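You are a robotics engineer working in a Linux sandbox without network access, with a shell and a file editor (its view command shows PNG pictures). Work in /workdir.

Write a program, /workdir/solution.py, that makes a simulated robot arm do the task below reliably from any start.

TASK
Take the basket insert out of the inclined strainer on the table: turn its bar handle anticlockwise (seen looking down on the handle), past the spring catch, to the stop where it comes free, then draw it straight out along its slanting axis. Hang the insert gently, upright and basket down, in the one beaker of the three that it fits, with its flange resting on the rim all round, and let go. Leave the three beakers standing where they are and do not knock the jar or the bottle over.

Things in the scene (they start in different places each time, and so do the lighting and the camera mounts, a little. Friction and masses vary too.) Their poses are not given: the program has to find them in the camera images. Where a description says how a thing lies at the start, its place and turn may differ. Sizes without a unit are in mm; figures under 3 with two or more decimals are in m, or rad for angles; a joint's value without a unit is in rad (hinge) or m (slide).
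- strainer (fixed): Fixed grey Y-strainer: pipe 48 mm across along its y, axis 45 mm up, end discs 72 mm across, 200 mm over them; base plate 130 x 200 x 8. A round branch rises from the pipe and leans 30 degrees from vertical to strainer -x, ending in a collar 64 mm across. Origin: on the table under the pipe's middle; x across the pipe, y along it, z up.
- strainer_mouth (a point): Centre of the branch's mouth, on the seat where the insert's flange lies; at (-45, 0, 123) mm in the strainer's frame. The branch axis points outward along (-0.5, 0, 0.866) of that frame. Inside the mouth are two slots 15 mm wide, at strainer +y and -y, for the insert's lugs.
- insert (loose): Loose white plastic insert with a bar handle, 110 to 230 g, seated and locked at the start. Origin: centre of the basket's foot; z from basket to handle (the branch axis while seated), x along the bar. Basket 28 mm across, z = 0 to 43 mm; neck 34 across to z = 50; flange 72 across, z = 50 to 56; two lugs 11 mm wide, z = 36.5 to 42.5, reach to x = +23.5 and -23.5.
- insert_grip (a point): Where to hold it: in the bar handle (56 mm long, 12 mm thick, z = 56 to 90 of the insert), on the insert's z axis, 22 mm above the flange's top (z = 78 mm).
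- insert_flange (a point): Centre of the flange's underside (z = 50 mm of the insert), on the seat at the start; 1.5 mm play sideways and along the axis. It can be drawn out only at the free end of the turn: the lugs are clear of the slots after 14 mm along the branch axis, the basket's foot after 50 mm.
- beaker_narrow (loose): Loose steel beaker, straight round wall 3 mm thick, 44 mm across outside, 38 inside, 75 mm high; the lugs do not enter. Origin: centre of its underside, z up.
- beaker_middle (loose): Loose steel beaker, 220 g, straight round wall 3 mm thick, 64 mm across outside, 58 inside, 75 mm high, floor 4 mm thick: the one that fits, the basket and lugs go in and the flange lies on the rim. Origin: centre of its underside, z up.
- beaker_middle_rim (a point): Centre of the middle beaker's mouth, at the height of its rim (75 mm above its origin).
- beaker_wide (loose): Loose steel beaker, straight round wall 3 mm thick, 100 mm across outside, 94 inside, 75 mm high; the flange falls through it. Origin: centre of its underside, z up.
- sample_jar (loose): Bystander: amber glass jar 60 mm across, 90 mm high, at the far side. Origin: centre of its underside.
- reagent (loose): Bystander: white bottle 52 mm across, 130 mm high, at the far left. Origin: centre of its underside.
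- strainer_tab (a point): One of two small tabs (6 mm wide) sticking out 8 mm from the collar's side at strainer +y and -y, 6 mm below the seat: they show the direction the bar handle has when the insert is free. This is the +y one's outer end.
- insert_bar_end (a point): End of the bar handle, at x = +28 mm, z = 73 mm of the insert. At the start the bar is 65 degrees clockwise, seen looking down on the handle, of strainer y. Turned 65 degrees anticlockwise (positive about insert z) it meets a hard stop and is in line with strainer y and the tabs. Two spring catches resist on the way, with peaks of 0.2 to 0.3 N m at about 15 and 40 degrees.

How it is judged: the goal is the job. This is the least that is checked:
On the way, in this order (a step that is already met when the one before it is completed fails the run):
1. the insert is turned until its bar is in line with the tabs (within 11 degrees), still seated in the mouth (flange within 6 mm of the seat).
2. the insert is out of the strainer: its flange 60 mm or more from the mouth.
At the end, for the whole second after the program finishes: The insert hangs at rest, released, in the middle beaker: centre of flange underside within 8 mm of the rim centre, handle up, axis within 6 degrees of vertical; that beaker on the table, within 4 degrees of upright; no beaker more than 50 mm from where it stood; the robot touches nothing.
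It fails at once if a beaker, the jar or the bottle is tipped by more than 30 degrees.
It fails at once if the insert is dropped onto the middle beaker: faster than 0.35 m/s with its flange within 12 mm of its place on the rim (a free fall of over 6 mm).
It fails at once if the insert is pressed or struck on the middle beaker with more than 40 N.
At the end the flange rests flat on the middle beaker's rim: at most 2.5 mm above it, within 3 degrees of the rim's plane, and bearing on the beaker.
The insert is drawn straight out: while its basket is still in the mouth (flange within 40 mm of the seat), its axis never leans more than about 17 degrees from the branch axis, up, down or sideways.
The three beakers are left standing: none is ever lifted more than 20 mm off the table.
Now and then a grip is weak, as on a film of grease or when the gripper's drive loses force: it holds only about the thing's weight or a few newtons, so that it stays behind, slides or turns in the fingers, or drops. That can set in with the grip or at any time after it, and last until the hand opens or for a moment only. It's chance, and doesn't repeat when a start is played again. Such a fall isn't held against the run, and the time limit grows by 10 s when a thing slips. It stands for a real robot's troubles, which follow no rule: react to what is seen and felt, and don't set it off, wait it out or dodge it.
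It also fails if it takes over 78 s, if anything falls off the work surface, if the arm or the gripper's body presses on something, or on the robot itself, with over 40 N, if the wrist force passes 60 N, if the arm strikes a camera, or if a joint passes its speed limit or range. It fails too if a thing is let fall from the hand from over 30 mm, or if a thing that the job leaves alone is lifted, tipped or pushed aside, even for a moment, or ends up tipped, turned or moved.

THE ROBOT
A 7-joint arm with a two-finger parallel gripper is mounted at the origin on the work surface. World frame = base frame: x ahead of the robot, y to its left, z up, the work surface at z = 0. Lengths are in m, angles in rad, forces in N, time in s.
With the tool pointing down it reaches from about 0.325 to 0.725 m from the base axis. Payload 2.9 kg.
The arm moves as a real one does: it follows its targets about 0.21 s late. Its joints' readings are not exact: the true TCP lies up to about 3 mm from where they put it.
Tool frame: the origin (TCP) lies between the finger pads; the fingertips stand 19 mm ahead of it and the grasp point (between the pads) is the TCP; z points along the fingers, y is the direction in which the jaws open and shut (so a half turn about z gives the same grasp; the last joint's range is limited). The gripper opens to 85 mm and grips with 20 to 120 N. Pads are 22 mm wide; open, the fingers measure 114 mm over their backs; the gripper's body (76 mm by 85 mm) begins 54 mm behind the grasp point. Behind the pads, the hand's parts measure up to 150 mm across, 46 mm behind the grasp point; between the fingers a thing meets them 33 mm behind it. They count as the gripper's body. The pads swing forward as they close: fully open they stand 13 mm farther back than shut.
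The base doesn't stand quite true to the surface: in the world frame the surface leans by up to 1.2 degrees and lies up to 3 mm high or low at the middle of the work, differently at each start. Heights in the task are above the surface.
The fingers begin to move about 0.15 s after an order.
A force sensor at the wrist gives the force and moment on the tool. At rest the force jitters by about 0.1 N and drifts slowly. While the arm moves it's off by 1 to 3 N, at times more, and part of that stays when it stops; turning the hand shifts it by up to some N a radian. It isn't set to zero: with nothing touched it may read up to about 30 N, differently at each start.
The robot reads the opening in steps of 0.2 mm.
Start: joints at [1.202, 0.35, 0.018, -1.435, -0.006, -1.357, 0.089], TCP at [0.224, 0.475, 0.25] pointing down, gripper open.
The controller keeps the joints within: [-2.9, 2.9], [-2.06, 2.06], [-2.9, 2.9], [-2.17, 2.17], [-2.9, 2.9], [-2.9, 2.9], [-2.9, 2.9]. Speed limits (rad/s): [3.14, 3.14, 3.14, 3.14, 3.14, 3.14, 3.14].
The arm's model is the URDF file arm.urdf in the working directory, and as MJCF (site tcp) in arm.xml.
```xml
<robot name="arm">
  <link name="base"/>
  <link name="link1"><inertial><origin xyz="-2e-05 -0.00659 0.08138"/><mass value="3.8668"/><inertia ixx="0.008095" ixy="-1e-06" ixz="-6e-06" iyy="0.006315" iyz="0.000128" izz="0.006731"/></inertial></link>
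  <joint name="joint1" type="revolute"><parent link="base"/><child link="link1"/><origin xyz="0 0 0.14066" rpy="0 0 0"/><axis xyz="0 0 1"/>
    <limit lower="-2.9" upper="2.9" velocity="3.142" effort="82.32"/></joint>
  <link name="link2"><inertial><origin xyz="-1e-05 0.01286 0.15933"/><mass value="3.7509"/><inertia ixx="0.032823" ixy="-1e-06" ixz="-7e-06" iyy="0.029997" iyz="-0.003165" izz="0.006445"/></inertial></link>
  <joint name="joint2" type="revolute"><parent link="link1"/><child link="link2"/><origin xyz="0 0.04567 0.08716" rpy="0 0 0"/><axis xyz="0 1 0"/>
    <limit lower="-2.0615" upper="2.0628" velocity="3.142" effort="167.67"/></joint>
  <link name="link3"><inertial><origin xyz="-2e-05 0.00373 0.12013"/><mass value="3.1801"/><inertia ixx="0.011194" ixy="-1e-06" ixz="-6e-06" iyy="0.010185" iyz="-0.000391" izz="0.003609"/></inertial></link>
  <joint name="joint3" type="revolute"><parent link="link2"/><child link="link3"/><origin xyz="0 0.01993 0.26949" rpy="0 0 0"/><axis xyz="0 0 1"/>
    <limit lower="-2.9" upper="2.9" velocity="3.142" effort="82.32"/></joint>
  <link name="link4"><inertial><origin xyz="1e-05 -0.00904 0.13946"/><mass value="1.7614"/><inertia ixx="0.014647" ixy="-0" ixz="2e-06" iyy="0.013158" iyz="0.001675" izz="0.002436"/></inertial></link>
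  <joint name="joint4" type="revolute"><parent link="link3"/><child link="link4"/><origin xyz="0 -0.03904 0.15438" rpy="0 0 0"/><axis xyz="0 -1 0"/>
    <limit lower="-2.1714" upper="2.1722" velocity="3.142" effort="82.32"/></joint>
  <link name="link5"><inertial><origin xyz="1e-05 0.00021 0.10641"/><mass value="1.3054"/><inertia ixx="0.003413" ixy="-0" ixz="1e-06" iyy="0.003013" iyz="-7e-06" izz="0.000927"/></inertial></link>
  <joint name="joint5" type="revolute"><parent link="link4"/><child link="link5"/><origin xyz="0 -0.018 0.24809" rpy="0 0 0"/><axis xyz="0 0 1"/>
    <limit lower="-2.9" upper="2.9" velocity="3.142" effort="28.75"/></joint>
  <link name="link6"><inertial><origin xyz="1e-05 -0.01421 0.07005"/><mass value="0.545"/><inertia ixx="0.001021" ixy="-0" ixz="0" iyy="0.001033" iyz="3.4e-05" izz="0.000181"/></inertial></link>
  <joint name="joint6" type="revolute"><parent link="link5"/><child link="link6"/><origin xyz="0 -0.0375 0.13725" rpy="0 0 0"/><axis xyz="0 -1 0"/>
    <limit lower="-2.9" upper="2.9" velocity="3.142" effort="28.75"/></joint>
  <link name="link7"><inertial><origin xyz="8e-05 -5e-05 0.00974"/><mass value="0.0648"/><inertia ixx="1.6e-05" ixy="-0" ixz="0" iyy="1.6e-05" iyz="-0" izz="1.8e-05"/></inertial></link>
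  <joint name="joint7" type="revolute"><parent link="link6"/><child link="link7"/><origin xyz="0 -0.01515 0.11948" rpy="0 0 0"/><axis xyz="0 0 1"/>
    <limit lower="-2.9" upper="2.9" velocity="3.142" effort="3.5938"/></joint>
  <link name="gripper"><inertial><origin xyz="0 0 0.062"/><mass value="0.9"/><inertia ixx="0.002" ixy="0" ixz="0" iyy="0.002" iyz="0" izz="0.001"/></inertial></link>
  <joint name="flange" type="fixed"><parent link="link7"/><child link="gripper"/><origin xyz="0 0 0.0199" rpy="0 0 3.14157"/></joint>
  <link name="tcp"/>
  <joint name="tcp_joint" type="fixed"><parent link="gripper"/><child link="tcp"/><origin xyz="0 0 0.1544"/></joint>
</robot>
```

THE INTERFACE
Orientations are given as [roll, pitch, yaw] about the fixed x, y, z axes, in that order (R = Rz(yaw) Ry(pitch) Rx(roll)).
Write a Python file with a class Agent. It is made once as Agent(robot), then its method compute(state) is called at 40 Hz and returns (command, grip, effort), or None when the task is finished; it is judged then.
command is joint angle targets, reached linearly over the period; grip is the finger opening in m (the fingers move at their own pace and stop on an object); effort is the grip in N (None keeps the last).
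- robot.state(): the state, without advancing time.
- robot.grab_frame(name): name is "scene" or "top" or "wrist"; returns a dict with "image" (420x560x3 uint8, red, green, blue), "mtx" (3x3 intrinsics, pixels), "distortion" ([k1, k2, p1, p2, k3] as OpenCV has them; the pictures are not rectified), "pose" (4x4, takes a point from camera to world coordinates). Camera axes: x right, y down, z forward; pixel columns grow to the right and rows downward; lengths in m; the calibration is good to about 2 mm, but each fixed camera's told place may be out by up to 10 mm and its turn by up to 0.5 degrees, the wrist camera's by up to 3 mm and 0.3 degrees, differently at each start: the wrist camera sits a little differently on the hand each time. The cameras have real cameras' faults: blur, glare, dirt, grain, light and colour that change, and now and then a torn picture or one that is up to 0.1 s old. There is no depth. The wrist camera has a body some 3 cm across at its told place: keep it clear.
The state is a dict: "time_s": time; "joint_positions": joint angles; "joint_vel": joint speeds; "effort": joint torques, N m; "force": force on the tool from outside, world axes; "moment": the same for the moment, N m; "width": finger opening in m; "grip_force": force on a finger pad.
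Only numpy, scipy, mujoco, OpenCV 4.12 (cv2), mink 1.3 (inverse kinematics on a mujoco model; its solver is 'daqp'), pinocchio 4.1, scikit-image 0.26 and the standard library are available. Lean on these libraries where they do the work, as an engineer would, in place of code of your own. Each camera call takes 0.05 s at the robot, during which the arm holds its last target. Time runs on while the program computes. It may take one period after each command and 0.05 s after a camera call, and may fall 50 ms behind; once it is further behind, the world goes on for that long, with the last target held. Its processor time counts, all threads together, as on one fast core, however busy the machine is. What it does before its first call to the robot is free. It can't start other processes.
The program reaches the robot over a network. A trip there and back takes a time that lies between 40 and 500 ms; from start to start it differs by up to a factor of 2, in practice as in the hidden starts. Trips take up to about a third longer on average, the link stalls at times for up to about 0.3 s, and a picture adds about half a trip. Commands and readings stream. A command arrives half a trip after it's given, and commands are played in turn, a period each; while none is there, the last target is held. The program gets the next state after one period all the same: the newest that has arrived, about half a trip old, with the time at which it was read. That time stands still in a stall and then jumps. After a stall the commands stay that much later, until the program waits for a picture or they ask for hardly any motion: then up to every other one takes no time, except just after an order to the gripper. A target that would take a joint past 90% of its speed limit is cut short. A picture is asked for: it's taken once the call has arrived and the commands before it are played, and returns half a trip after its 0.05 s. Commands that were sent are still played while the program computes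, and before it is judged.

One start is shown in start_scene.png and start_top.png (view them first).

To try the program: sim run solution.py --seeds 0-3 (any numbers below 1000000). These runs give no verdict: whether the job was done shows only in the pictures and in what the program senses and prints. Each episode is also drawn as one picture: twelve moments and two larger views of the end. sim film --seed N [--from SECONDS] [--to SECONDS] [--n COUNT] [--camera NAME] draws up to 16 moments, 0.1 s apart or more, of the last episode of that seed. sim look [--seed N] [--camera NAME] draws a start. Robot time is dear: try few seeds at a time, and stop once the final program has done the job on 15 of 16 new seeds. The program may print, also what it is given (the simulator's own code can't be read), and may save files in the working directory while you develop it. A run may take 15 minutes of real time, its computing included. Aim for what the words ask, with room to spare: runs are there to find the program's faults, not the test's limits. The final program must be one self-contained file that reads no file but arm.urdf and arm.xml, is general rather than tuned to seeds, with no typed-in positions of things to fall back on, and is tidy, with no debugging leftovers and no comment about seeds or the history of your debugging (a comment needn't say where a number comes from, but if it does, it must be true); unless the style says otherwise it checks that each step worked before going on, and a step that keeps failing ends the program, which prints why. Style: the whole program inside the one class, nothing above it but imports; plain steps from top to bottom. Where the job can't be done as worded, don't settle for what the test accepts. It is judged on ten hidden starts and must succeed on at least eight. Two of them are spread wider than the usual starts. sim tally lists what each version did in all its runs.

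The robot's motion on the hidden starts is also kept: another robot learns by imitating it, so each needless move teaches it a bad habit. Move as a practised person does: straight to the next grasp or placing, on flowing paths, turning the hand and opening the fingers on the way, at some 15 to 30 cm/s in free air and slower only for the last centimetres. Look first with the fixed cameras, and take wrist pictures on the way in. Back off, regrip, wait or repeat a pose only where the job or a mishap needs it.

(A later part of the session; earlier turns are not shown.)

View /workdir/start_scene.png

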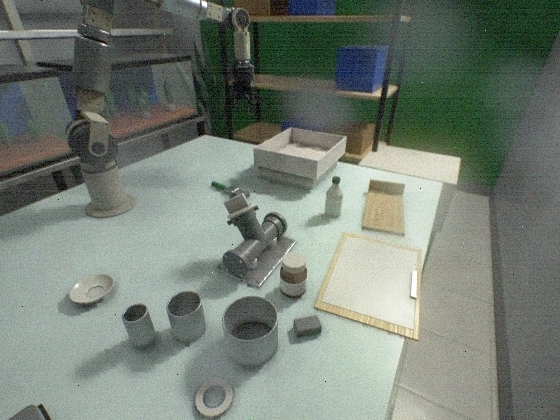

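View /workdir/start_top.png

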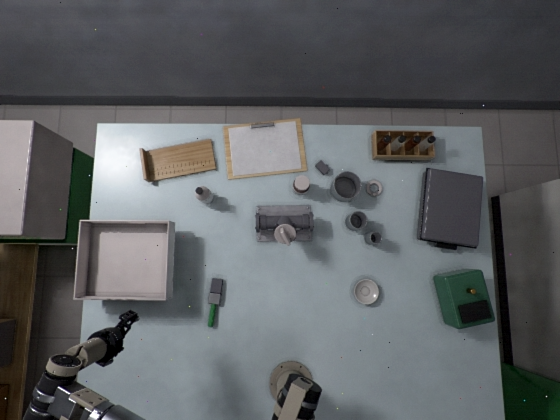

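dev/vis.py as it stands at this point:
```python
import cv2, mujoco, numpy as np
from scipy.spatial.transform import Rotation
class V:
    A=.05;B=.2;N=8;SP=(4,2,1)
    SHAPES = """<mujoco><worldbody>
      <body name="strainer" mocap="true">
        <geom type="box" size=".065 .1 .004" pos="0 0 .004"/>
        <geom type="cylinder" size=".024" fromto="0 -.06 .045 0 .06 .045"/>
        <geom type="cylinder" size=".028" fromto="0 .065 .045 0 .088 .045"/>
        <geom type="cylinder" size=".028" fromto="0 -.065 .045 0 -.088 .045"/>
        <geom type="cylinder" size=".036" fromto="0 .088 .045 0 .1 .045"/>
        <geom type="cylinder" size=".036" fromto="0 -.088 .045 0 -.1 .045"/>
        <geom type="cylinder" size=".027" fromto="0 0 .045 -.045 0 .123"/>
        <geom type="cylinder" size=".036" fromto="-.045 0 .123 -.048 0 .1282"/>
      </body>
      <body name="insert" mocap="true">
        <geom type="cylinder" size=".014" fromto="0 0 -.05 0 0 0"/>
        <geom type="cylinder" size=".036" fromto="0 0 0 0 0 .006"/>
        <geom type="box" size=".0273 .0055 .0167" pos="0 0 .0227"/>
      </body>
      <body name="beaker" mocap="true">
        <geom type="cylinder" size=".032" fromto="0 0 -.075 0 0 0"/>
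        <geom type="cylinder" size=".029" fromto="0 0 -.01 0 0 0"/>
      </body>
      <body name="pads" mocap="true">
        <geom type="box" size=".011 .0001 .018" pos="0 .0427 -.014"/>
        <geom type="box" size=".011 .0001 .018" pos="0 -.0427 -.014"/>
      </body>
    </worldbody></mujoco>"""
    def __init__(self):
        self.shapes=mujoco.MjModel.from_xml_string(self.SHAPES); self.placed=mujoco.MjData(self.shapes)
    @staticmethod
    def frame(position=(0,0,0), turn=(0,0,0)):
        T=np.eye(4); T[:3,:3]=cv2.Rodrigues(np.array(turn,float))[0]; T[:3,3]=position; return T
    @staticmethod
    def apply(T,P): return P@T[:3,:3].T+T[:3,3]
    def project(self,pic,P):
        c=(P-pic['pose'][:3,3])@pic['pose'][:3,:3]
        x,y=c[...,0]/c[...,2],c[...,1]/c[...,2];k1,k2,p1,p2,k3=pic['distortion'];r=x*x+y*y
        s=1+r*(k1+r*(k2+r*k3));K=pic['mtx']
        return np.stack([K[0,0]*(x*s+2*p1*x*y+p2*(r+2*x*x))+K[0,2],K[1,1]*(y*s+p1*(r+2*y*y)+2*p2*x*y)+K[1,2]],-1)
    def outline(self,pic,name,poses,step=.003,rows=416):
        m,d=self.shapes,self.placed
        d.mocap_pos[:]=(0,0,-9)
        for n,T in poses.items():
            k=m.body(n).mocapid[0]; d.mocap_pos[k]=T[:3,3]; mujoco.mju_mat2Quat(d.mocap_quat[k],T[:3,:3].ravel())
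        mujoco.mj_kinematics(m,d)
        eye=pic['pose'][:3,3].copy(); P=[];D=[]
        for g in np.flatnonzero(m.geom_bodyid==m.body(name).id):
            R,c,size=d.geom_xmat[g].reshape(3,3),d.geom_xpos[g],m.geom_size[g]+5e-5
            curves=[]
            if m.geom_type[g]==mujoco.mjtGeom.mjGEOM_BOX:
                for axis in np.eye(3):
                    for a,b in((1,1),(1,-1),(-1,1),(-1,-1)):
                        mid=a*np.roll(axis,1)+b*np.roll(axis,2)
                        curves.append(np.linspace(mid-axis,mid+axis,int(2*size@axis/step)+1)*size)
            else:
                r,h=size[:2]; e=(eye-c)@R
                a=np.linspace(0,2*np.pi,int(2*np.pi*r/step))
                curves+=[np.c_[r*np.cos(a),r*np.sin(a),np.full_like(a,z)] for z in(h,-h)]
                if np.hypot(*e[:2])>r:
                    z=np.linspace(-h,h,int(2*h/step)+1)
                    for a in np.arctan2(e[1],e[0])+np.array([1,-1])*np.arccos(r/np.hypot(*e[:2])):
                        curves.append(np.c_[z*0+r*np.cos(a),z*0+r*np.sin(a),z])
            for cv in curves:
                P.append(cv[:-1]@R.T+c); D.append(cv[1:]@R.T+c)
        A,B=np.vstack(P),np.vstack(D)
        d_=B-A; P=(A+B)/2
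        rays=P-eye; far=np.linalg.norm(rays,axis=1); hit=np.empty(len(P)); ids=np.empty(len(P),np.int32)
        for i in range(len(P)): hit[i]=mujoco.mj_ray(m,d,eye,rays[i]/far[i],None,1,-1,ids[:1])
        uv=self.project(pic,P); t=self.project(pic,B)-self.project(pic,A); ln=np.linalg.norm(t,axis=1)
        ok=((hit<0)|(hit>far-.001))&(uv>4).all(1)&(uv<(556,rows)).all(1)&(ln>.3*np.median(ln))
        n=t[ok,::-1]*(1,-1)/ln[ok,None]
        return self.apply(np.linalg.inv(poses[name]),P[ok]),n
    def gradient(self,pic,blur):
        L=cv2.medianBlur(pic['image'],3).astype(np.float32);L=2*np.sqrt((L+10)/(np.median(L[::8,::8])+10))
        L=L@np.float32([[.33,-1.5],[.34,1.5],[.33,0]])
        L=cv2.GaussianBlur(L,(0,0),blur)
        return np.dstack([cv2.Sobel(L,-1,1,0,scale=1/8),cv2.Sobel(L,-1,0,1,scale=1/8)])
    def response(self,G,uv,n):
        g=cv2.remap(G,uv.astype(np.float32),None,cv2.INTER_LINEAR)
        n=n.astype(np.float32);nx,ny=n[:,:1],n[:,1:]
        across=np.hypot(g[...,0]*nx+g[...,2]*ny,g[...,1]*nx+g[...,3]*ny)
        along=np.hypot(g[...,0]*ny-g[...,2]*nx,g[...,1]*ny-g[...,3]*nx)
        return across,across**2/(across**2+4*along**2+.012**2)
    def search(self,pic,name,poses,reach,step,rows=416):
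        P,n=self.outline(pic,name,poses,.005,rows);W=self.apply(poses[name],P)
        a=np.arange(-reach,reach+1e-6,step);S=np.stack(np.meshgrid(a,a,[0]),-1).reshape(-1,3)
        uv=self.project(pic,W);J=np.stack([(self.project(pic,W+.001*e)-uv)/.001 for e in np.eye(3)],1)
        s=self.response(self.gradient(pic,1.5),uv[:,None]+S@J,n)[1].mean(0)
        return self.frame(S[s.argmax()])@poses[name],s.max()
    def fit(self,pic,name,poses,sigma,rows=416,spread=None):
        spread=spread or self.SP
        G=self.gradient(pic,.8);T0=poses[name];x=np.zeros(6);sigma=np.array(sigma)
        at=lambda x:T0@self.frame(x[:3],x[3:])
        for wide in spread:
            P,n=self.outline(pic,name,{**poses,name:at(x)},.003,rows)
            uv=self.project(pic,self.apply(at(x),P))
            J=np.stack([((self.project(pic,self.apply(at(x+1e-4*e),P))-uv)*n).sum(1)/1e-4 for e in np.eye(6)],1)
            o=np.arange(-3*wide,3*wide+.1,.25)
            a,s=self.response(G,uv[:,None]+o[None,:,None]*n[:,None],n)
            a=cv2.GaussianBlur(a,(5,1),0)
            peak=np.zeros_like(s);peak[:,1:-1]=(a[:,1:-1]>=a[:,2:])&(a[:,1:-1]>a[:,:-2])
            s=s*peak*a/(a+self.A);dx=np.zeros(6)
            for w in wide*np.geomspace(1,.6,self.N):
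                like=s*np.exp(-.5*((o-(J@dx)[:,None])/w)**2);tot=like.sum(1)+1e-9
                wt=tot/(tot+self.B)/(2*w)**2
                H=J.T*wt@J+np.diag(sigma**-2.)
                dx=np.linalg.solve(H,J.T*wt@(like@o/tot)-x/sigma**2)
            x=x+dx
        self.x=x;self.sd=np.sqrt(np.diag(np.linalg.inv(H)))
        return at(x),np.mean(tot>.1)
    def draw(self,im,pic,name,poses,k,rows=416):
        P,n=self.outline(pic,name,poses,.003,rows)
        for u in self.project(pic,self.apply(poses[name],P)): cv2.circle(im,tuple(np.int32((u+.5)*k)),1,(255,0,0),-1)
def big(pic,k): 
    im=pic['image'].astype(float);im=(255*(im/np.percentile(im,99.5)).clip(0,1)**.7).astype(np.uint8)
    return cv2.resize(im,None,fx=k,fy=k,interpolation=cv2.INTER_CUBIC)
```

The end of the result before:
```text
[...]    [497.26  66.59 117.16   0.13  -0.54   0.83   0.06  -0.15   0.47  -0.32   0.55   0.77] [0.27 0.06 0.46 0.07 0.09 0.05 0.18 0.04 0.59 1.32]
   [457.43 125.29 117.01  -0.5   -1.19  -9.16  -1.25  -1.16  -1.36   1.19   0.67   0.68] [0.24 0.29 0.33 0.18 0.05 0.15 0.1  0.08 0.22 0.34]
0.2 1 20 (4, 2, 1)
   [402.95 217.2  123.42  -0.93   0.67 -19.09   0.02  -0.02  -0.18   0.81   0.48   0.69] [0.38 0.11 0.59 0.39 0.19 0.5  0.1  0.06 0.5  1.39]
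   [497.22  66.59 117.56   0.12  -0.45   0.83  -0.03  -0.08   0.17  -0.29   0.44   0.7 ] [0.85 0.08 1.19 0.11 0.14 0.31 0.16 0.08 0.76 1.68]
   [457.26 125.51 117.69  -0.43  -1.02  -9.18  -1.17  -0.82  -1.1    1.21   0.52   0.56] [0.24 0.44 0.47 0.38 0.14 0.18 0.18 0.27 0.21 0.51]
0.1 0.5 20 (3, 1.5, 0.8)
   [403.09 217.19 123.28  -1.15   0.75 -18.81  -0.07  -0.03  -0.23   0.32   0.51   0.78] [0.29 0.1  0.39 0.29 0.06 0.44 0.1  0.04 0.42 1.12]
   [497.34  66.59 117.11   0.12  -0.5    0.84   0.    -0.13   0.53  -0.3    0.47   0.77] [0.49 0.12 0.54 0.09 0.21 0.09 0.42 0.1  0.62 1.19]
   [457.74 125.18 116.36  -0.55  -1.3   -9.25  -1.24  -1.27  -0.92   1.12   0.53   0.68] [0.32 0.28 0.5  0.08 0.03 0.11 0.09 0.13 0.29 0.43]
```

```bash
cd /workdir; cat > solution.py <<'E'
import cv2
import mink
import mujoco
import numpy as np
from scipy import fft, ndimage
from scipy.spatial.transform import Rotation


class Agent:
    """Unlocks the strainer's insert, draws it out and hangs it in the middle beaker."""

    DT = 0.025
    GRIP_FORCE = 40.0
    GRIP_HEIGHT = 0.030
    CELL = 0.003
    MAP_X = np.arange(0.15, 0.915, CELL)
    MAP_Y = np.arange(-0.55, 0.527, CELL)
    YAWS = np.radians(np.arange(-90, 91, 4))

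    SHAPES = """<mujoco><worldbody>
      <body name="strainer" mocap="true">
        <geom type="box" size=".065 .1 .004" pos="0 0 .004"/>
        <geom type="cylinder" size=".024" fromto="0 -.065 .045 0 .065 .045"/>
        <geom type="cylinder" size=".028" fromto="0 .065 .045 0 .088 .045"/>
        <geom type="cylinder" size=".028" fromto="0 -.065 .045 0 -.088 .045"/>
        <geom type="cylinder" size=".036" fromto="0 .088 .045 0 .1 .045"/>
        <geom type="cylinder" size=".036" fromto="0 -.088 .045 0 -.1 .045"/>
        <geom type="cylinder" size=".027" fromto="0 0 .045 -.045 0 .123"/>
        <geom type="cylinder" size=".036" fromto="-.045 0 .123 -.048 0 .1282"/>
      </body>
      <body name="insert" mocap="true">
        <geom type="cylinder" size=".014" fromto="0 0 -.05 0 0 0"/>
        <geom type="cylinder" size=".036" fromto="0 0 0 0 0 .006"/>
        <geom type="box" size=".0273 .0055 .0167" pos="0 0 .0227"/>
      </body>
      <body name="beaker" mocap="true">
        <geom type="cylinder" size=".032" fromto="0 0 -.075 0 0 0"/>
        <geom type="cylinder" size=".029" fromto="0 0 -.01 0 0 0"/>
      </body>
      <body name="pads" mocap="true">
        <geom type="box" size=".011 .0001 .018" pos="0 .0427 -.014"/>
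        <geom type="box" size=".011 .0001 .018" pos="0 -.0427 -.014"/>
      </body>
    </worldbody></mujoco>"""

    def __init__(self, robot):
        cv2.setNumThreads(1)
        self.robot = robot
        self.arm = mink.Configuration(mujoco.MjModel.from_xml_path("arm.xml"))
        self.reach_task = mink.FrameTask("tcp", "site", 1.0, 0.3)
        self.swivel_task = mink.PostureTask(self.arm.model, np.where(np.arange(7) == 2, 0.02, 1e-4))
        self.limits = [mink.ConfigurationLimit(self.arm.model, min_distance_from_limits=0.02)]
        self.shapes = mujoco.MjModel.from_xml_string(self.SHAPES)
        self.placed = mujoco.MjData(self.shapes)
        self.templates = [self.strainer_template(yaw) for yaw in self.YAWS]
        self.seat_in_strainer = self.frame((-0.045, 0, 0.123), (0, -np.pi / 6, 0))
        self.hand_on_insert = self.frame((0, 0, self.GRIP_HEIGHT), (np.pi, 0, 0))
        self.opening = 0.085
        self.forces = []
        self.steps = self.job()

    def compute(self, state):
        self.state = state
        self.forces.append(np.r_[state["force"], state["moment"]])
        try:
            next(self.steps)
        except StopIteration:
            return None
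        except RuntimeError as reason:
            print("Stopped:", reason)
            return None
        return self.joints, self.opening, self.GRIP_FORCE

    def job(self):
        self.joints = np.array(self.state["joint_positions"])
        self.hand = self.forward(self.joints)
        self.swivel = self.joints[2]
        top, scene = self.robot.grab_frame("top"), self.robot.grab_frame("scene")
        self.calibrate_wrist_camera()
        strainer = self.find_strainer(top)
        rim = self.find_beaker(top, scene)
        seat = strainer @ self.seat_in_strainer
        grasp = lambda deg, out=0: seat @ self.frame((0, 0, out), (0, 0, np.radians(deg))) @ self.hand_on_insert
        swivel = self.choose_swivel([grasp(25, 0.1), grasp(25), grasp(90, 0.08)])
        print(strainer[:3, 3], rim[:3, 3], swivel)
        yield from self.move([(grasp(25, 0.1), 0.27)], swivel)
        yield from self.wait(0.1)
        picture = self.wrist_picture()
        strainer, _ = self.search(picture, "strainer", {"strainer": strainer}, 0.036, 0.002)
        strainer, support = self.fit(picture, "strainer", {"strainer": strainer}, (0.01, 0.01, 0.005, 0.015, 0.015, 0.1))
        seat = strainer @ self.seat_in_strainer
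        print(seat[:3, 3], support)
        self.opening = 0.04
        yield from self.move([(grasp(25, 0.05), 0.18), (grasp(25, 0.012), 0.12), (grasp(25), 0.05)])
        self.opening = 0.0
        yield from self.wait(0.9)
        self.wrist_picture()
        yield from self.move([(grasp(86), 0.1), (grasp(92), 0.015)])
        yield from self.wait(0.6)
        yield from self.move([(grasp(90), 0.1)])
        yaw = np.arctan2(self.hand[1, 0], self.hand[0, 0]) + np.arctan2(rim[1, 3], rim[0, 3]) - np.arctan2(seat[1, 3], seat[0, 3])
        spin = self.frame(turn=(0, 0, yaw))
        hover = rim @ self.frame((0, 0, 0.105)) @ spin @ self.hand_on_insert
        yield from self.move([(grasp(90, 0.016), 0.04), (grasp(90, 0.095), 0.12), (hover, 0.25)])
        yield from self.wait(0.15)
        picture = self.wrist_picture()
        held = picture["hand"] @ np.linalg.inv(self.hand_on_insert)
        insert, support = self.fit(picture, "insert", {"insert": held}, (0.003, 0.002, 0.005, 0.005, 0.01, 0.005))
        print("held", (np.linalg.inv(held) @ insert)[:3, 3], support)
        rim[2, 3] = self.apply(strainer, np.r_[self.apply(np.linalg.inv(strainer), rim[:3, 3])[:2], 0.075])[2]
        print("rim", rim[:3, 3])
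        rim, _ = self.search(picture, "beaker", {"beaker": rim, "insert": insert}, 0.03, 0.0015)
        rim, support = self.fit(picture, "beaker", {"beaker": rim, "insert": insert}, (0.01, 0.01, 0.004, 0.008, 0.008, 1e-4))
        print("rim", rim[:3, 3], support)
        hold = np.linalg.inv(insert) @ picture["hand"]
        at = lambda h: rim @ self.frame((0, 0, h)) @ spin @ hold
        yield from self.move([(at(0.06), 0.15), (at(0.02), 0.08), (at(0.005), 0.04)])
        rest = np.mean(self.forces[-8:], axis=0)
        for h in np.arange(0.005, -0.008, -0.004 * self.DT):
            yield from self.step(at(h))
            if np.mean(self.forces[-3:], axis=0)[2] - rest[2] > 4:
                break
        print("touch", h, (np.linalg.inv(at(0)) @ self.forward(self.state["joint_positions"]))[:3, 3])
        yield from self.wait(0.5)
        self.opening = 0.04
        yield from self.wait(0.4)
        yield from self.move([(at(0.07), 0.15)])
        yield from self.wait(0.15)
        self.wrist_picture()

    # Motion

    def forward(self, joints):
        self.arm.update(joints)
        return self.arm.get_transform_frame_to_world("tcp", "site").as_matrix()

    def inverse(self, hand, swivel, joints, rounds):
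        self.arm.update(joints)
        self.reach_task.set_target(mink.SE3.from_matrix(hand))
        for _ in range(rounds):
            self.swivel_task.set_target(np.where(np.arange(7) == 2, swivel, self.arm.q))
            change = mink.solve_ik(self.arm, [self.reach_task, self.swivel_task], 1.0, "daqp", 1e-6, limits=self.limits)
            self.arm.integrate_inplace(change / max(1.0, np.abs(change).max() / 0.4), 1.0)
            if np.abs(change).max() < 0.003:
                break
        return self.arm.q

    def choose_swivel(self, hands):
        joints = self.joints
        for swivel in np.arange(-0.2, -1.5, -0.2):
            for hand in hands:
                joints = self.inverse(hand, swivel, joints, 12)
                if joints[3] < -2.12 or abs(joints[2] - swivel) > 0.01:
                    break
            else:
                break
        return swivel

    def step(self, hand):
        self.hand = hand
        self.joints = self.inverse(hand, self.swivel, self.joints, 2)
        yield

    def wait(self, seconds):
        for _ in range(round(seconds / self.DT)):
            yield

    def route(self, legs, blend=0.45):
        start = self.hand
        knots, times = [np.r_[start[:3, 3], 0, 0, 0]], [0.0]
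        for hand, speed in legs:
            knots.append(np.r_[hand[:3, 3], Rotation.from_matrix(start[:3, :3].T @ hand[:3, :3]).as_rotvec()])
            change = knots[-1] - knots[-2]
            times.append(times[-1] + max(np.linalg.norm(change[:3]), 0.1 * np.linalg.norm(change[3:]), 1e-5) / speed)
        clock = np.arange(-blend, times[-1] + blend + self.DT, self.DT)
        window = np.hanning(round(blend / self.DT) + 1)
        path = [np.convolve(np.interp(clock, times, values), window / window.sum(), "valid") for values in np.transpose(knots)]
        return [self.frame(point[:3]) @ self.turn_of(start) @ self.frame(turn=point[3:]) for point in np.transpose(path)[2:]]

    def move(self, legs, swivel=None):
        path = self.route(legs)
        share = 0.5 - 0.5 * np.cos(np.linspace(0, np.pi, len(path)))
        swivels = self.swivel + share * (0 if swivel is None else swivel - self.swivel)
        for hand, self.swivel in zip(path, swivels):
            yield from self.step(hand)

    # Fixed cameras

    def slopes(self, picture, values, height, faint):
        x, y = np.meshgrid(self.MAP_X, self.MAP_Y, indexing="ij")
        pixels = self.project(picture, np.dstack([x, y, np.full_like(x, height)]).astype(np.float32))
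        plan = cv2.remap(values, pixels.astype(np.float32), None, cv2.INTER_LINEAR, borderMode=cv2.BORDER_REPLICATE)
        dx, dy = np.gradient(cv2.GaussianBlur(plan, (0, 0), 0.8))
        return (dx + 1j * dy) / np.sqrt(dx**2 + dy**2 + faint**2)

    def template(self, points, normals, blur):
        image = np.zeros((len(self.MAP_X), len(self.MAP_Y)), np.complex64)
        cells = tuple(np.round(part / self.CELL).astype(int) for part in (points.real, points.imag))
        np.add.at(image, cells, normals / len(points))
        return np.conj(ndimage.fourier_gaussian(fft.fft2(image), blur)).astype(np.complex64)

    def strainer_template(self, yaw):
        def box(half_x, half_y):
            along_x, along_y = np.arange(-half_x, half_x, 0.001), np.arange(-half_y, half_y, 0.001)
            points = np.r_[half_x + 1j * along_y, along_x + 1j * half_y]
            normals = np.r_[np.ones_like(along_y), 1j * np.ones_like(along_x)]
            return np.r_[points, -points] * turn, np.r_[normals, -normals] * turn

        turn = np.exp(1j * yaw)
        ring = np.exp(1j * np.linspace(0, 2 * np.pi, 90, endpoint=False))
        plate, outward = box(0.065, 0.1)
        flange = (0.031 * ring.real + 0.036j * ring.imag - 0.048) * turn
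        return np.array([self.template(plate, outward, 0.7), self.template(plate, outward**2, 0.7),
                         self.template(*box(0.026, 0.1), 0.7), self.template(flange, -ring * turn, 0.7)])

    def find_strainer(self, top):
        levels = np.log(cv2.medianBlur(top["image"], 3).astype(np.float32) + 20)
        light, tint = levels.mean(2), cv2.GaussianBlur(levels[..., 1] - levels[..., 0], (0, 0), 1)
        fields = fft.fft2(np.complex64([self.slopes(top, tint, 0.006, 0.01), self.slopes(top, light, 0.006, 0.03)**2,
                                        self.slopes(top, light, 0.045, 0.03), self.slopes(top, light, 0.128, 0.03)]))
        self.scores = scores = np.array([fft.ifft2((fields * template).sum(0)).real for template in self.templates])
        yaw, i, j = np.unravel_index(scores.argmax(), scores.shape)
        return self.frame((self.MAP_X[i], self.MAP_Y[j], 0), (0, 0, self.YAWS[yaw]))

    def find_beaker(self, top, scene):
        ring = np.exp(1j * np.linspace(0, 2 * np.pi, 90, endpoint=False))
        maps = []
        for picture, radius in ((top, 0.031), (scene, 0.030)):
            light = np.log(cv2.medianBlur(picture["image"], 3).mean(2, dtype=np.float32) + 20)
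            field = fft.fft2(self.slopes(picture, light, 0.075, 0.03))
            maps.append(fft.ifft2(field * self.template(radius * ring, ring, 0)).real)
        self.bscores = scores = maps[0] + ndimage.maximum_filter(maps[1], 19)
        i, j = np.unravel_index(scores.argmax(), scores.shape)
        return self.frame((self.MAP_X[i], self.MAP_Y[j], 0.075))

    # Wrist camera

    def calibrate_wrist_camera(self):
        picture = self.robot.grab_frame("wrist")
        hand = self.forward(self.robot.state()["joint_positions"])
        pads, _ = self.search(picture, "pads", {"pads": hand}, 0.004, 0.0005, 350)
        pads, support = self.fit(picture, "pads", {"pads": pads}, (0.003, 0.003, 0.002, 1e-4, 1e-4, 1e-4), 350, (2, 1))
        print("pads", (np.linalg.inv(hand) @ pads)[:3, 3], support)
        self.told_mount = np.linalg.inv(hand) @ picture["pose"]
        self.mount = np.linalg.inv(pads) @ picture["pose"]

    def wrist_picture(self):
        picture = dict(self.robot.grab_frame("wrist"))
        picture["hand"] = picture["pose"] @ np.linalg.inv(self.told_mount)
        picture["pose"] = picture["hand"] @ self.mount
        return picture

    def outline(self, picture, name, poses, spacing, rows):
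        model, data = self.shapes, self.placed
        data.mocap_pos[:] = (0, 0, -9)
        for body, pose in poses.items():
            index = model.body(body).mocapid[0]
            data.mocap_pos[index] = pose[:3, 3]
            mujoco.mju_mat2Quat(data.mocap_quat[index], pose[:3, :3].ravel())
        mujoco.mj_kinematics(model, data)
        eye = picture["pose"][:3, 3].copy()
        curves = []
        for geom in np.flatnonzero(model.geom_bodyid == model.body(name).id):
            axes, centre = data.geom_xmat[geom].reshape(3, 3), data.geom_xpos[geom]
            size = model.geom_size[geom] + 5e-5
            if model.geom_type[geom] == mujoco.mjtGeom.mjGEOM_BOX:
                edges = self.box_edges(size, spacing)
            else:
                edges = self.cylinder_edges(*size[:2], (eye - centre) @ axes, spacing)
            curves += [edge @ axes.T + centre for edge in edges]
        starts, ends = np.vstack([c[:-1] for c in curves]), np.vstack([c[1:] for c in curves])
        points = (starts + ends) / 2
        ranges = np.linalg.norm(points - eye, axis=1)
        struck = np.empty(1, np.int32)
        hits = np.array([mujoco.mj_ray(model, data, eye, ray, None, 1, -1, struck) for ray in (points - eye) / ranges[:, None]])
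        pixels = self.project(picture, points)
        along = self.project(picture, ends) - self.project(picture, starts)
        lengths = np.linalg.norm(along, axis=1)
        seen = (hits < 0) | (hits > ranges - 0.001)
        seen &= (pixels > 4).all(1) & (pixels < (556, rows)).all(1) & (lengths > 0.3 * np.median(lengths))
        return self.apply(np.linalg.inv(poses[name]), points[seen]), along[seen, ::-1] * (1, -1) / lengths[seen, None]

    @staticmethod
    def box_edges(size, spacing):
        for axis in np.eye(3):
            for a, b in ((1, 1), (1, -1), (-1, 1), (-1, -1)):
                middle = a * np.roll(axis, 1) + b * np.roll(axis, 2)
                yield np.linspace(middle - axis, middle + axis, int(2 * size @ axis / spacing) + 1) * size

    @staticmethod
    def cylinder_edges(radius, half, eye, spacing):
        def surface(angle, z):
            return np.stack(np.broadcast_arrays(radius * np.cos(angle), radius * np.sin(angle), z), 1)

        for z in (half, -half):
            yield surface(np.linspace(0, 2 * np.pi, int(2 * np.pi * radius / spacing)), z)
        if np.hypot(*eye[:2]) > radius:
            for side in (1, -1):
                angle = np.arctan2(eye[1], eye[0]) + side * np.arccos(radius / np.hypot(*eye[:2]))
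                yield surface(angle, np.linspace(-half, half, int(2 * half / spacing) + 1))

    @staticmethod
    def gradients(picture, blur):
        if blur not in picture:
            image = cv2.medianBlur(picture["image"], 3).astype(np.float32) + 10
            image = cv2.transform(2 * np.sqrt(image / np.median(image[::8, ::8])), np.float32([[1, 1, 1], [-4, 4, 0]]) / 3)
            image = cv2.GaussianBlur(image, (0, 0), blur)
            picture[blur] = np.dstack([cv2.Sobel(image, -1, 1, 0, scale=0.125), cv2.Sobel(image, -1, 0, 1, scale=0.125)])
        return picture[blur]

    def edge_response(self, picture, blur, pixels, normals):
        slope = cv2.remap(self.gradients(picture, blur), pixels.astype(np.float32), None, cv2.INTER_LINEAR)
        nx, ny = np.float32(normals).T[:, :, None, None]
        across = ((slope[..., :2] * nx + slope[..., 2:] * ny)**2).sum(2)
        along = ((slope[..., :2] * ny - slope[..., 2:] * nx)**2).sum(2)
        return np.sqrt(across), across / (across + 4 * along + 0.012**2)

    def search(self, picture, name, poses, reach, spacing, rows=255):
        points, normals = self.outline(picture, name, poses, 0.006, rows)
        points = self.apply(poses[name], points)
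        pixels = self.project(picture, points)
        rates = np.stack([self.project(picture, points + 0.001 * axis) - pixels for axis in np.eye(3)], 1) / 0.001
        span = np.arange(-reach, reach + 1e-6, spacing)
        shifts = np.stack(np.meshgrid(span, span, [0]), -1).reshape(-1, 3)
        scores = self.edge_response(picture, 1.5, pixels[:, None] + shifts @ rates, normals)[1].mean(0)
        return self.frame(shifts[scores.argmax()]) @ poses[name], scores.max()

    def fit(self, picture, name, poses, sigmas, rows=255, widths=(4, 2, 1, 0.8)):
        def moved(offset):
            return poses[name] @ self.frame(offset[:3], offset[3:])

        offset, stiffness = np.zeros(6), np.array(sigmas)**-2.0
        for width in widths:
            points, normals = self.outline(picture, name, {**poses, name: moved(offset)}, 0.003, rows)
            pixels = self.project(picture, self.apply(moved(offset), points))
            nudged = [self.project(picture, self.apply(moved(offset + 1e-4 * axis), points)) for axis in np.eye(6)]
            rates = ((nudged - pixels) * normals).sum(2).T / 1e-4
            across = np.linspace(-3 * width, 3 * width, 41)
            strength, match = self.edge_response(picture, 0.8, pixels[:, None] + across[:, None] * normals[:, None], normals)
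            strength = cv2.GaussianBlur(strength, (5, 1), 0)
            match *= (strength == ndimage.maximum_filter1d(strength, 3)) * strength / (strength + 0.04)
            match[:, [0, -1]] = 0
            change = np.zeros(6)
            for spread in width * np.geomspace(1, 0.6, 8):
                belief = match * np.exp(-0.5 * ((across - (rates @ change)[:, None]) / spread)**2)
                total = belief.sum(1) + 1e-9
                weighted = rates.T * total / (total + 0.2) / (2 * spread)**2
                change = np.linalg.solve(weighted @ rates + np.diag(stiffness), weighted @ (belief @ across / total) - stiffness * offset)
            offset = offset + change
        return moved(offset), np.mean(total > 0.1)

    # Geometry

    @staticmethod
    def frame(position=(0, 0, 0), turn=(0, 0, 0)):
        pose = np.eye(4)
        pose[:3, :3], pose[:3, 3] = cv2.Rodrigues(np.array(turn, float))[0], position
        return pose

    @staticmethod
    def turn_of(pose):
        turn = np.eye(4)
        turn[:3, :3] = pose[:3, :3]
        return turn

    @staticmethod
    def apply(pose, points):
        return points @ pose[:3, :3].T + pose[:3, 3]

    @staticmethod
    def project(picture, points):
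        seen = (points - picture["pose"][:3, 3]) @ picture["pose"][:3, :3]
        x, y = seen[..., 0] / seen[..., 2], seen[..., 1] / seen[..., 2]
        k1, k2, p1, p2, k3 = picture["distortion"]
        r2 = x * x + y * y
        scale = 1 + r2 * (k1 + r2 * (k2 + r2 * k3))
        bent = np.stack([x * scale + 2 * p1 * x * y + p2 * (r2 + 2 * x * x),
                         y * scale + 2 * p2 * x * y + p1 * (r2 + 2 * y * y)], -1)
        return bent * np.diag(picture["mtx"])[:2] + picture["mtx"][:2, 2]
E
cat > dev/wrap.txt <<'E'


import pickle, time, os
np.set_printoptions(precision=4, suppress=True, linewidth=160)
_Base = Agent
class _Rec:
    def __init__(s, r): s.r = r; s.fr = []
    def state(s): return s.r.state()
    def grab_frame(s, n):
        f = s.r.grab_frame(n); s.fr.append((n, dict(f), s.r.state())); return f
class Agent(_Base):
    def __init__(s, robot):
        s.rec = _Rec(robot); s.log = []; s.slow = []; _Base.__init__(s, s.rec)
    def compute(s, st):
        t = time.process_time()
        try:
            out = _Base.compute(s, st)
        except Exception:
            import traceback; print(traceback.format_exc()); out = None
        t = time.process_time() - t
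        if t > .03: s.slow.append((round(st['time_s'], 1), round(t, 2)))
        if out is None:
            name = '/workdir/data/r_%s.pkl' % ('%.2f_%.2f' % tuple(s.log[0][0]['force'][:2]) if s.log else 'x')
            print(name, s.slow)
            pickle.dump(dict(fr=s.rec.fr, log=s.log), open(name, 'wb'))
        else: s.log.append((st, np.array(out[0]), out[1]))
        return out
E
cat > dev/run.sh <<'E'
cd /workdir; cat solution.py dev/wrap.txt > dev/rec.py; sim run dev/rec.py --seeds $1
E
cat > dev/c3.py <<'E'
import sys,os,pickle,glob,time,numpy as np;os.chdir('/workdir');sys.path.insert(0,'.')
from solution import *
np.set_printoptions(precision=3,suppress=True,linewidth=170)
a=Agent(None)
def two(s):
    m=(s==ndimage.maximum_filter(s,25));return np.sort(s[m])[::-1][:2]
for f in sorted(glob.glob('data/[pwr]*.pkl')):
    o=pickle.load(open(f,'rb'));top,sc=o['fr'][0][1],o['fr'][1][1];t=time.time()
    S=a.find_strainer(top);t1=time.time();B=a.find_beaker(top,sc)
    print(f,S[:2,3],round(np.degrees(np.arctan2(S[1,0],S[0,0]))),two(a.scores.max(0)),B[:2,3],two(a.bscores),round(t1-t,2),round(time.time()-t1,2))
E
OMP_NUM_THREADS=1 python dev/c3.py
```

```text
data/p0_1108.pkl [0.792 0.398] 10 [1.496 1.393] [ 0.366 -0.229] [1.887 1.395] 0.3 0.06
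data/p1_1107.pkl [0.555 0.071] 2 [2.015 1.094] [ 0.723 -0.094] [1.857 1.486] 0.3 0.04
data/p2_1106.pkl [0.507 0.113] -10 [1.721 1.33 ] [ 0.489 -0.076] [1.839 1.591] 0.29 0.06
data/p3_1110.pkl [0.459 0.218] -22 [1.735 1.239] [ 0.612 -0.199] [1.883 1.409] 0.26 0.06
data/p4_2063.pkl [0.45  0.218] -18 [2.041 1.274] [ 0.573 -0.196] [1.852 1.47 ] 0.25 0.06
data/p5_2066.pkl [0.633 0.101] -2 [2.061 1.287] [ 0.441 -0.199] [1.906 1.409] 0.24 0.07
data/w0.pkl [0.792 0.398] 10 [1.496 1.393] [ 0.366 -0.229] [1.887 1.395] 0.28 0.04
data/w1.pkl [0.555 0.071] 2 [2.015 1.094] [ 0.723 -0.094] [1.857 1.486] 0.16 0.04
data/w3.pkl [0.507 0.113] -10 [1.721 1.33 ] [ 0.489 -0.076] [1.839 1.591] 0.15 0.04
```

```bash
cd /workdir; cat > dev/c4.py <<'E'
import sys,os,pickle,glob,time,numpy as np;os.chdir('/workdir');sys.path.insert(0,'.')
from solution import *
np.set_printoptions(precision=2,suppress=True,linewidth=170)
a=Agent(None)
for f in sorted(glob.glob('data/[pr]*.pkl')):
    o=pickle.load(open(f,'rb'));top,sc=o['fr'][0][1],o['fr'][1][1];t=time.time()
    a.find_strainer(top);s=a.scores.max(0);ij=np.argwhere(s==ndimage.maximum_filter(s,25));ij=ij[np.argsort(-s[tuple(ij.T)])[:4]];print(f)
    levels = np.log(cv2.medianBlur(top["image"], 3).astype(np.float32) + 20)
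    light, tint = levels.mean(2), cv2.GaussianBlur(levels[..., 1] - levels[..., 0], (0, 0), 1)
    fields = fft.fft2(np.complex64([a.slopes(top, tint, 0.006, 0.01), a.slopes(top, light, 0.006, 0.03)**2,a.slopes(top, light, 0.045, 0.03), a.slopes(top, light, 0.128, 0.03)]))
    for i,j in ij:
        y=a.scores[:,i,j].argmax();S=a.frame((a.MAP_X[i],a.MAP_Y[j],0),(0,0,a.YAWS[y]));t=time.time()
        try:r=np.array([a.search(top,'strainer',{'strainer':S},.004,.002,416)[1],a.search(sc,'strainer',{'strainer':S},.03,.003,416)[1]])
        except Exception as e: r=None
        print('  ',S[:2,3],round(s[i,j],2),fft.ifft2(fields*a.templates[y]).real[:,i,j],r,round(time.time()-t,2))
E
OMP_NUM_THREADS=1 python dev/c4.py 2>&1 | grep -v -i warn
```

```text
data/p0_1108.pkl
   [0.79 0.4 ] 1.5 [0.66 0.46 0.17 0.21] [0.47 0.45] 0.06
   [0.44 0.21] 1.39 [0.27 0.2  0.53 0.39] [0.5 0.5] 0.04
   [ 0.84 -0.37] 1.29 [0.21 0.3  0.24 0.54] [0.48 0.16] 0.03
   [ 0.84 -0.41] 1.25 [0.38 0.41 0.03 0.43] [0.51 0.34] 0.02
data/p1_1107.pkl
   [0.56 0.07] 2.02 [0.51 0.54 0.55 0.42] [0.59 0.56] 0.06
   [0.84 0.39] 1.09 [0.41 0.15 0.38 0.16] [0.5 0.4] 0.04
   [0.63 0.31] 1.08 [0.12 0.17 0.37 0.43] [0.31 0.34] 0.04
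   [ 0.88 -0.37] 1.06 [0.31 0.17 0.32 0.26] [0.48 0.23] 0.03
data/p2_1106.pkl
   [0.51 0.11] 1.72 [0.53 0.29 0.64 0.26] [0.59 0.51] 0.04
   [0.81 0.37] 1.33 [0.71 0.46 0.12 0.04] [0.53 0.39] 0.03
   [0.28 0.21] 1.13 [0.01 0.16 0.61 0.35] [0.33 0.29] 0.03
   [ 0.58 -0.17] 1.12 [0.09 0.35 0.39 0.3 ] [0.42 0.32] 0.03
data/p3_1110.pkl
   [0.46 0.22] 1.74 [0.51 0.14 0.72 0.37] [0.54 0.5 ] 0.04
   [0.44 0.16] 1.24 [0.23 0.07 0.6  0.34] [0.38 0.37] 0.03
   [0.82 0.38] 1.22 [0.64 0.4  0.08 0.1 ] [0.48 0.46] 0.03
   [ 0.81 -0.54] 1.04 [ 0.3  -0.01  0.18  0.57] None 0.01
data/p4_2063.pkl
   [0.45 0.22] 2.04 [0.59 0.18 0.78 0.49] [0.52 0.52] 0.05
   [ 0.87 -0.43] 1.27 [0.42 0.3  0.52 0.03] None 0.02
   [0.43 0.15] 1.27 [0.24 0.11 0.5  0.42] [0.36 0.36] 0.04
   [ 0.85 -0.36] 1.24 [0.28 0.09 0.17 0.71] [0.41 0.11] 0.02
data/p5_2066.pkl
   [0.63 0.1 ] 2.06 [0.42 0.47 0.53 0.65] [0.56 0.55] 0.06
   [0.81 0.38] 1.29 [0.62 0.47 0.13 0.08] [0.48 0.47] 0.03
   [ 0.88 -0.43] 1.27 [0.43 0.2  0.58 0.07] None 0.02
   [ 0.58 -0.03] 1.12 [0.08 0.02 0.52 0.5 ] [0.27 0.27] 0.03
```

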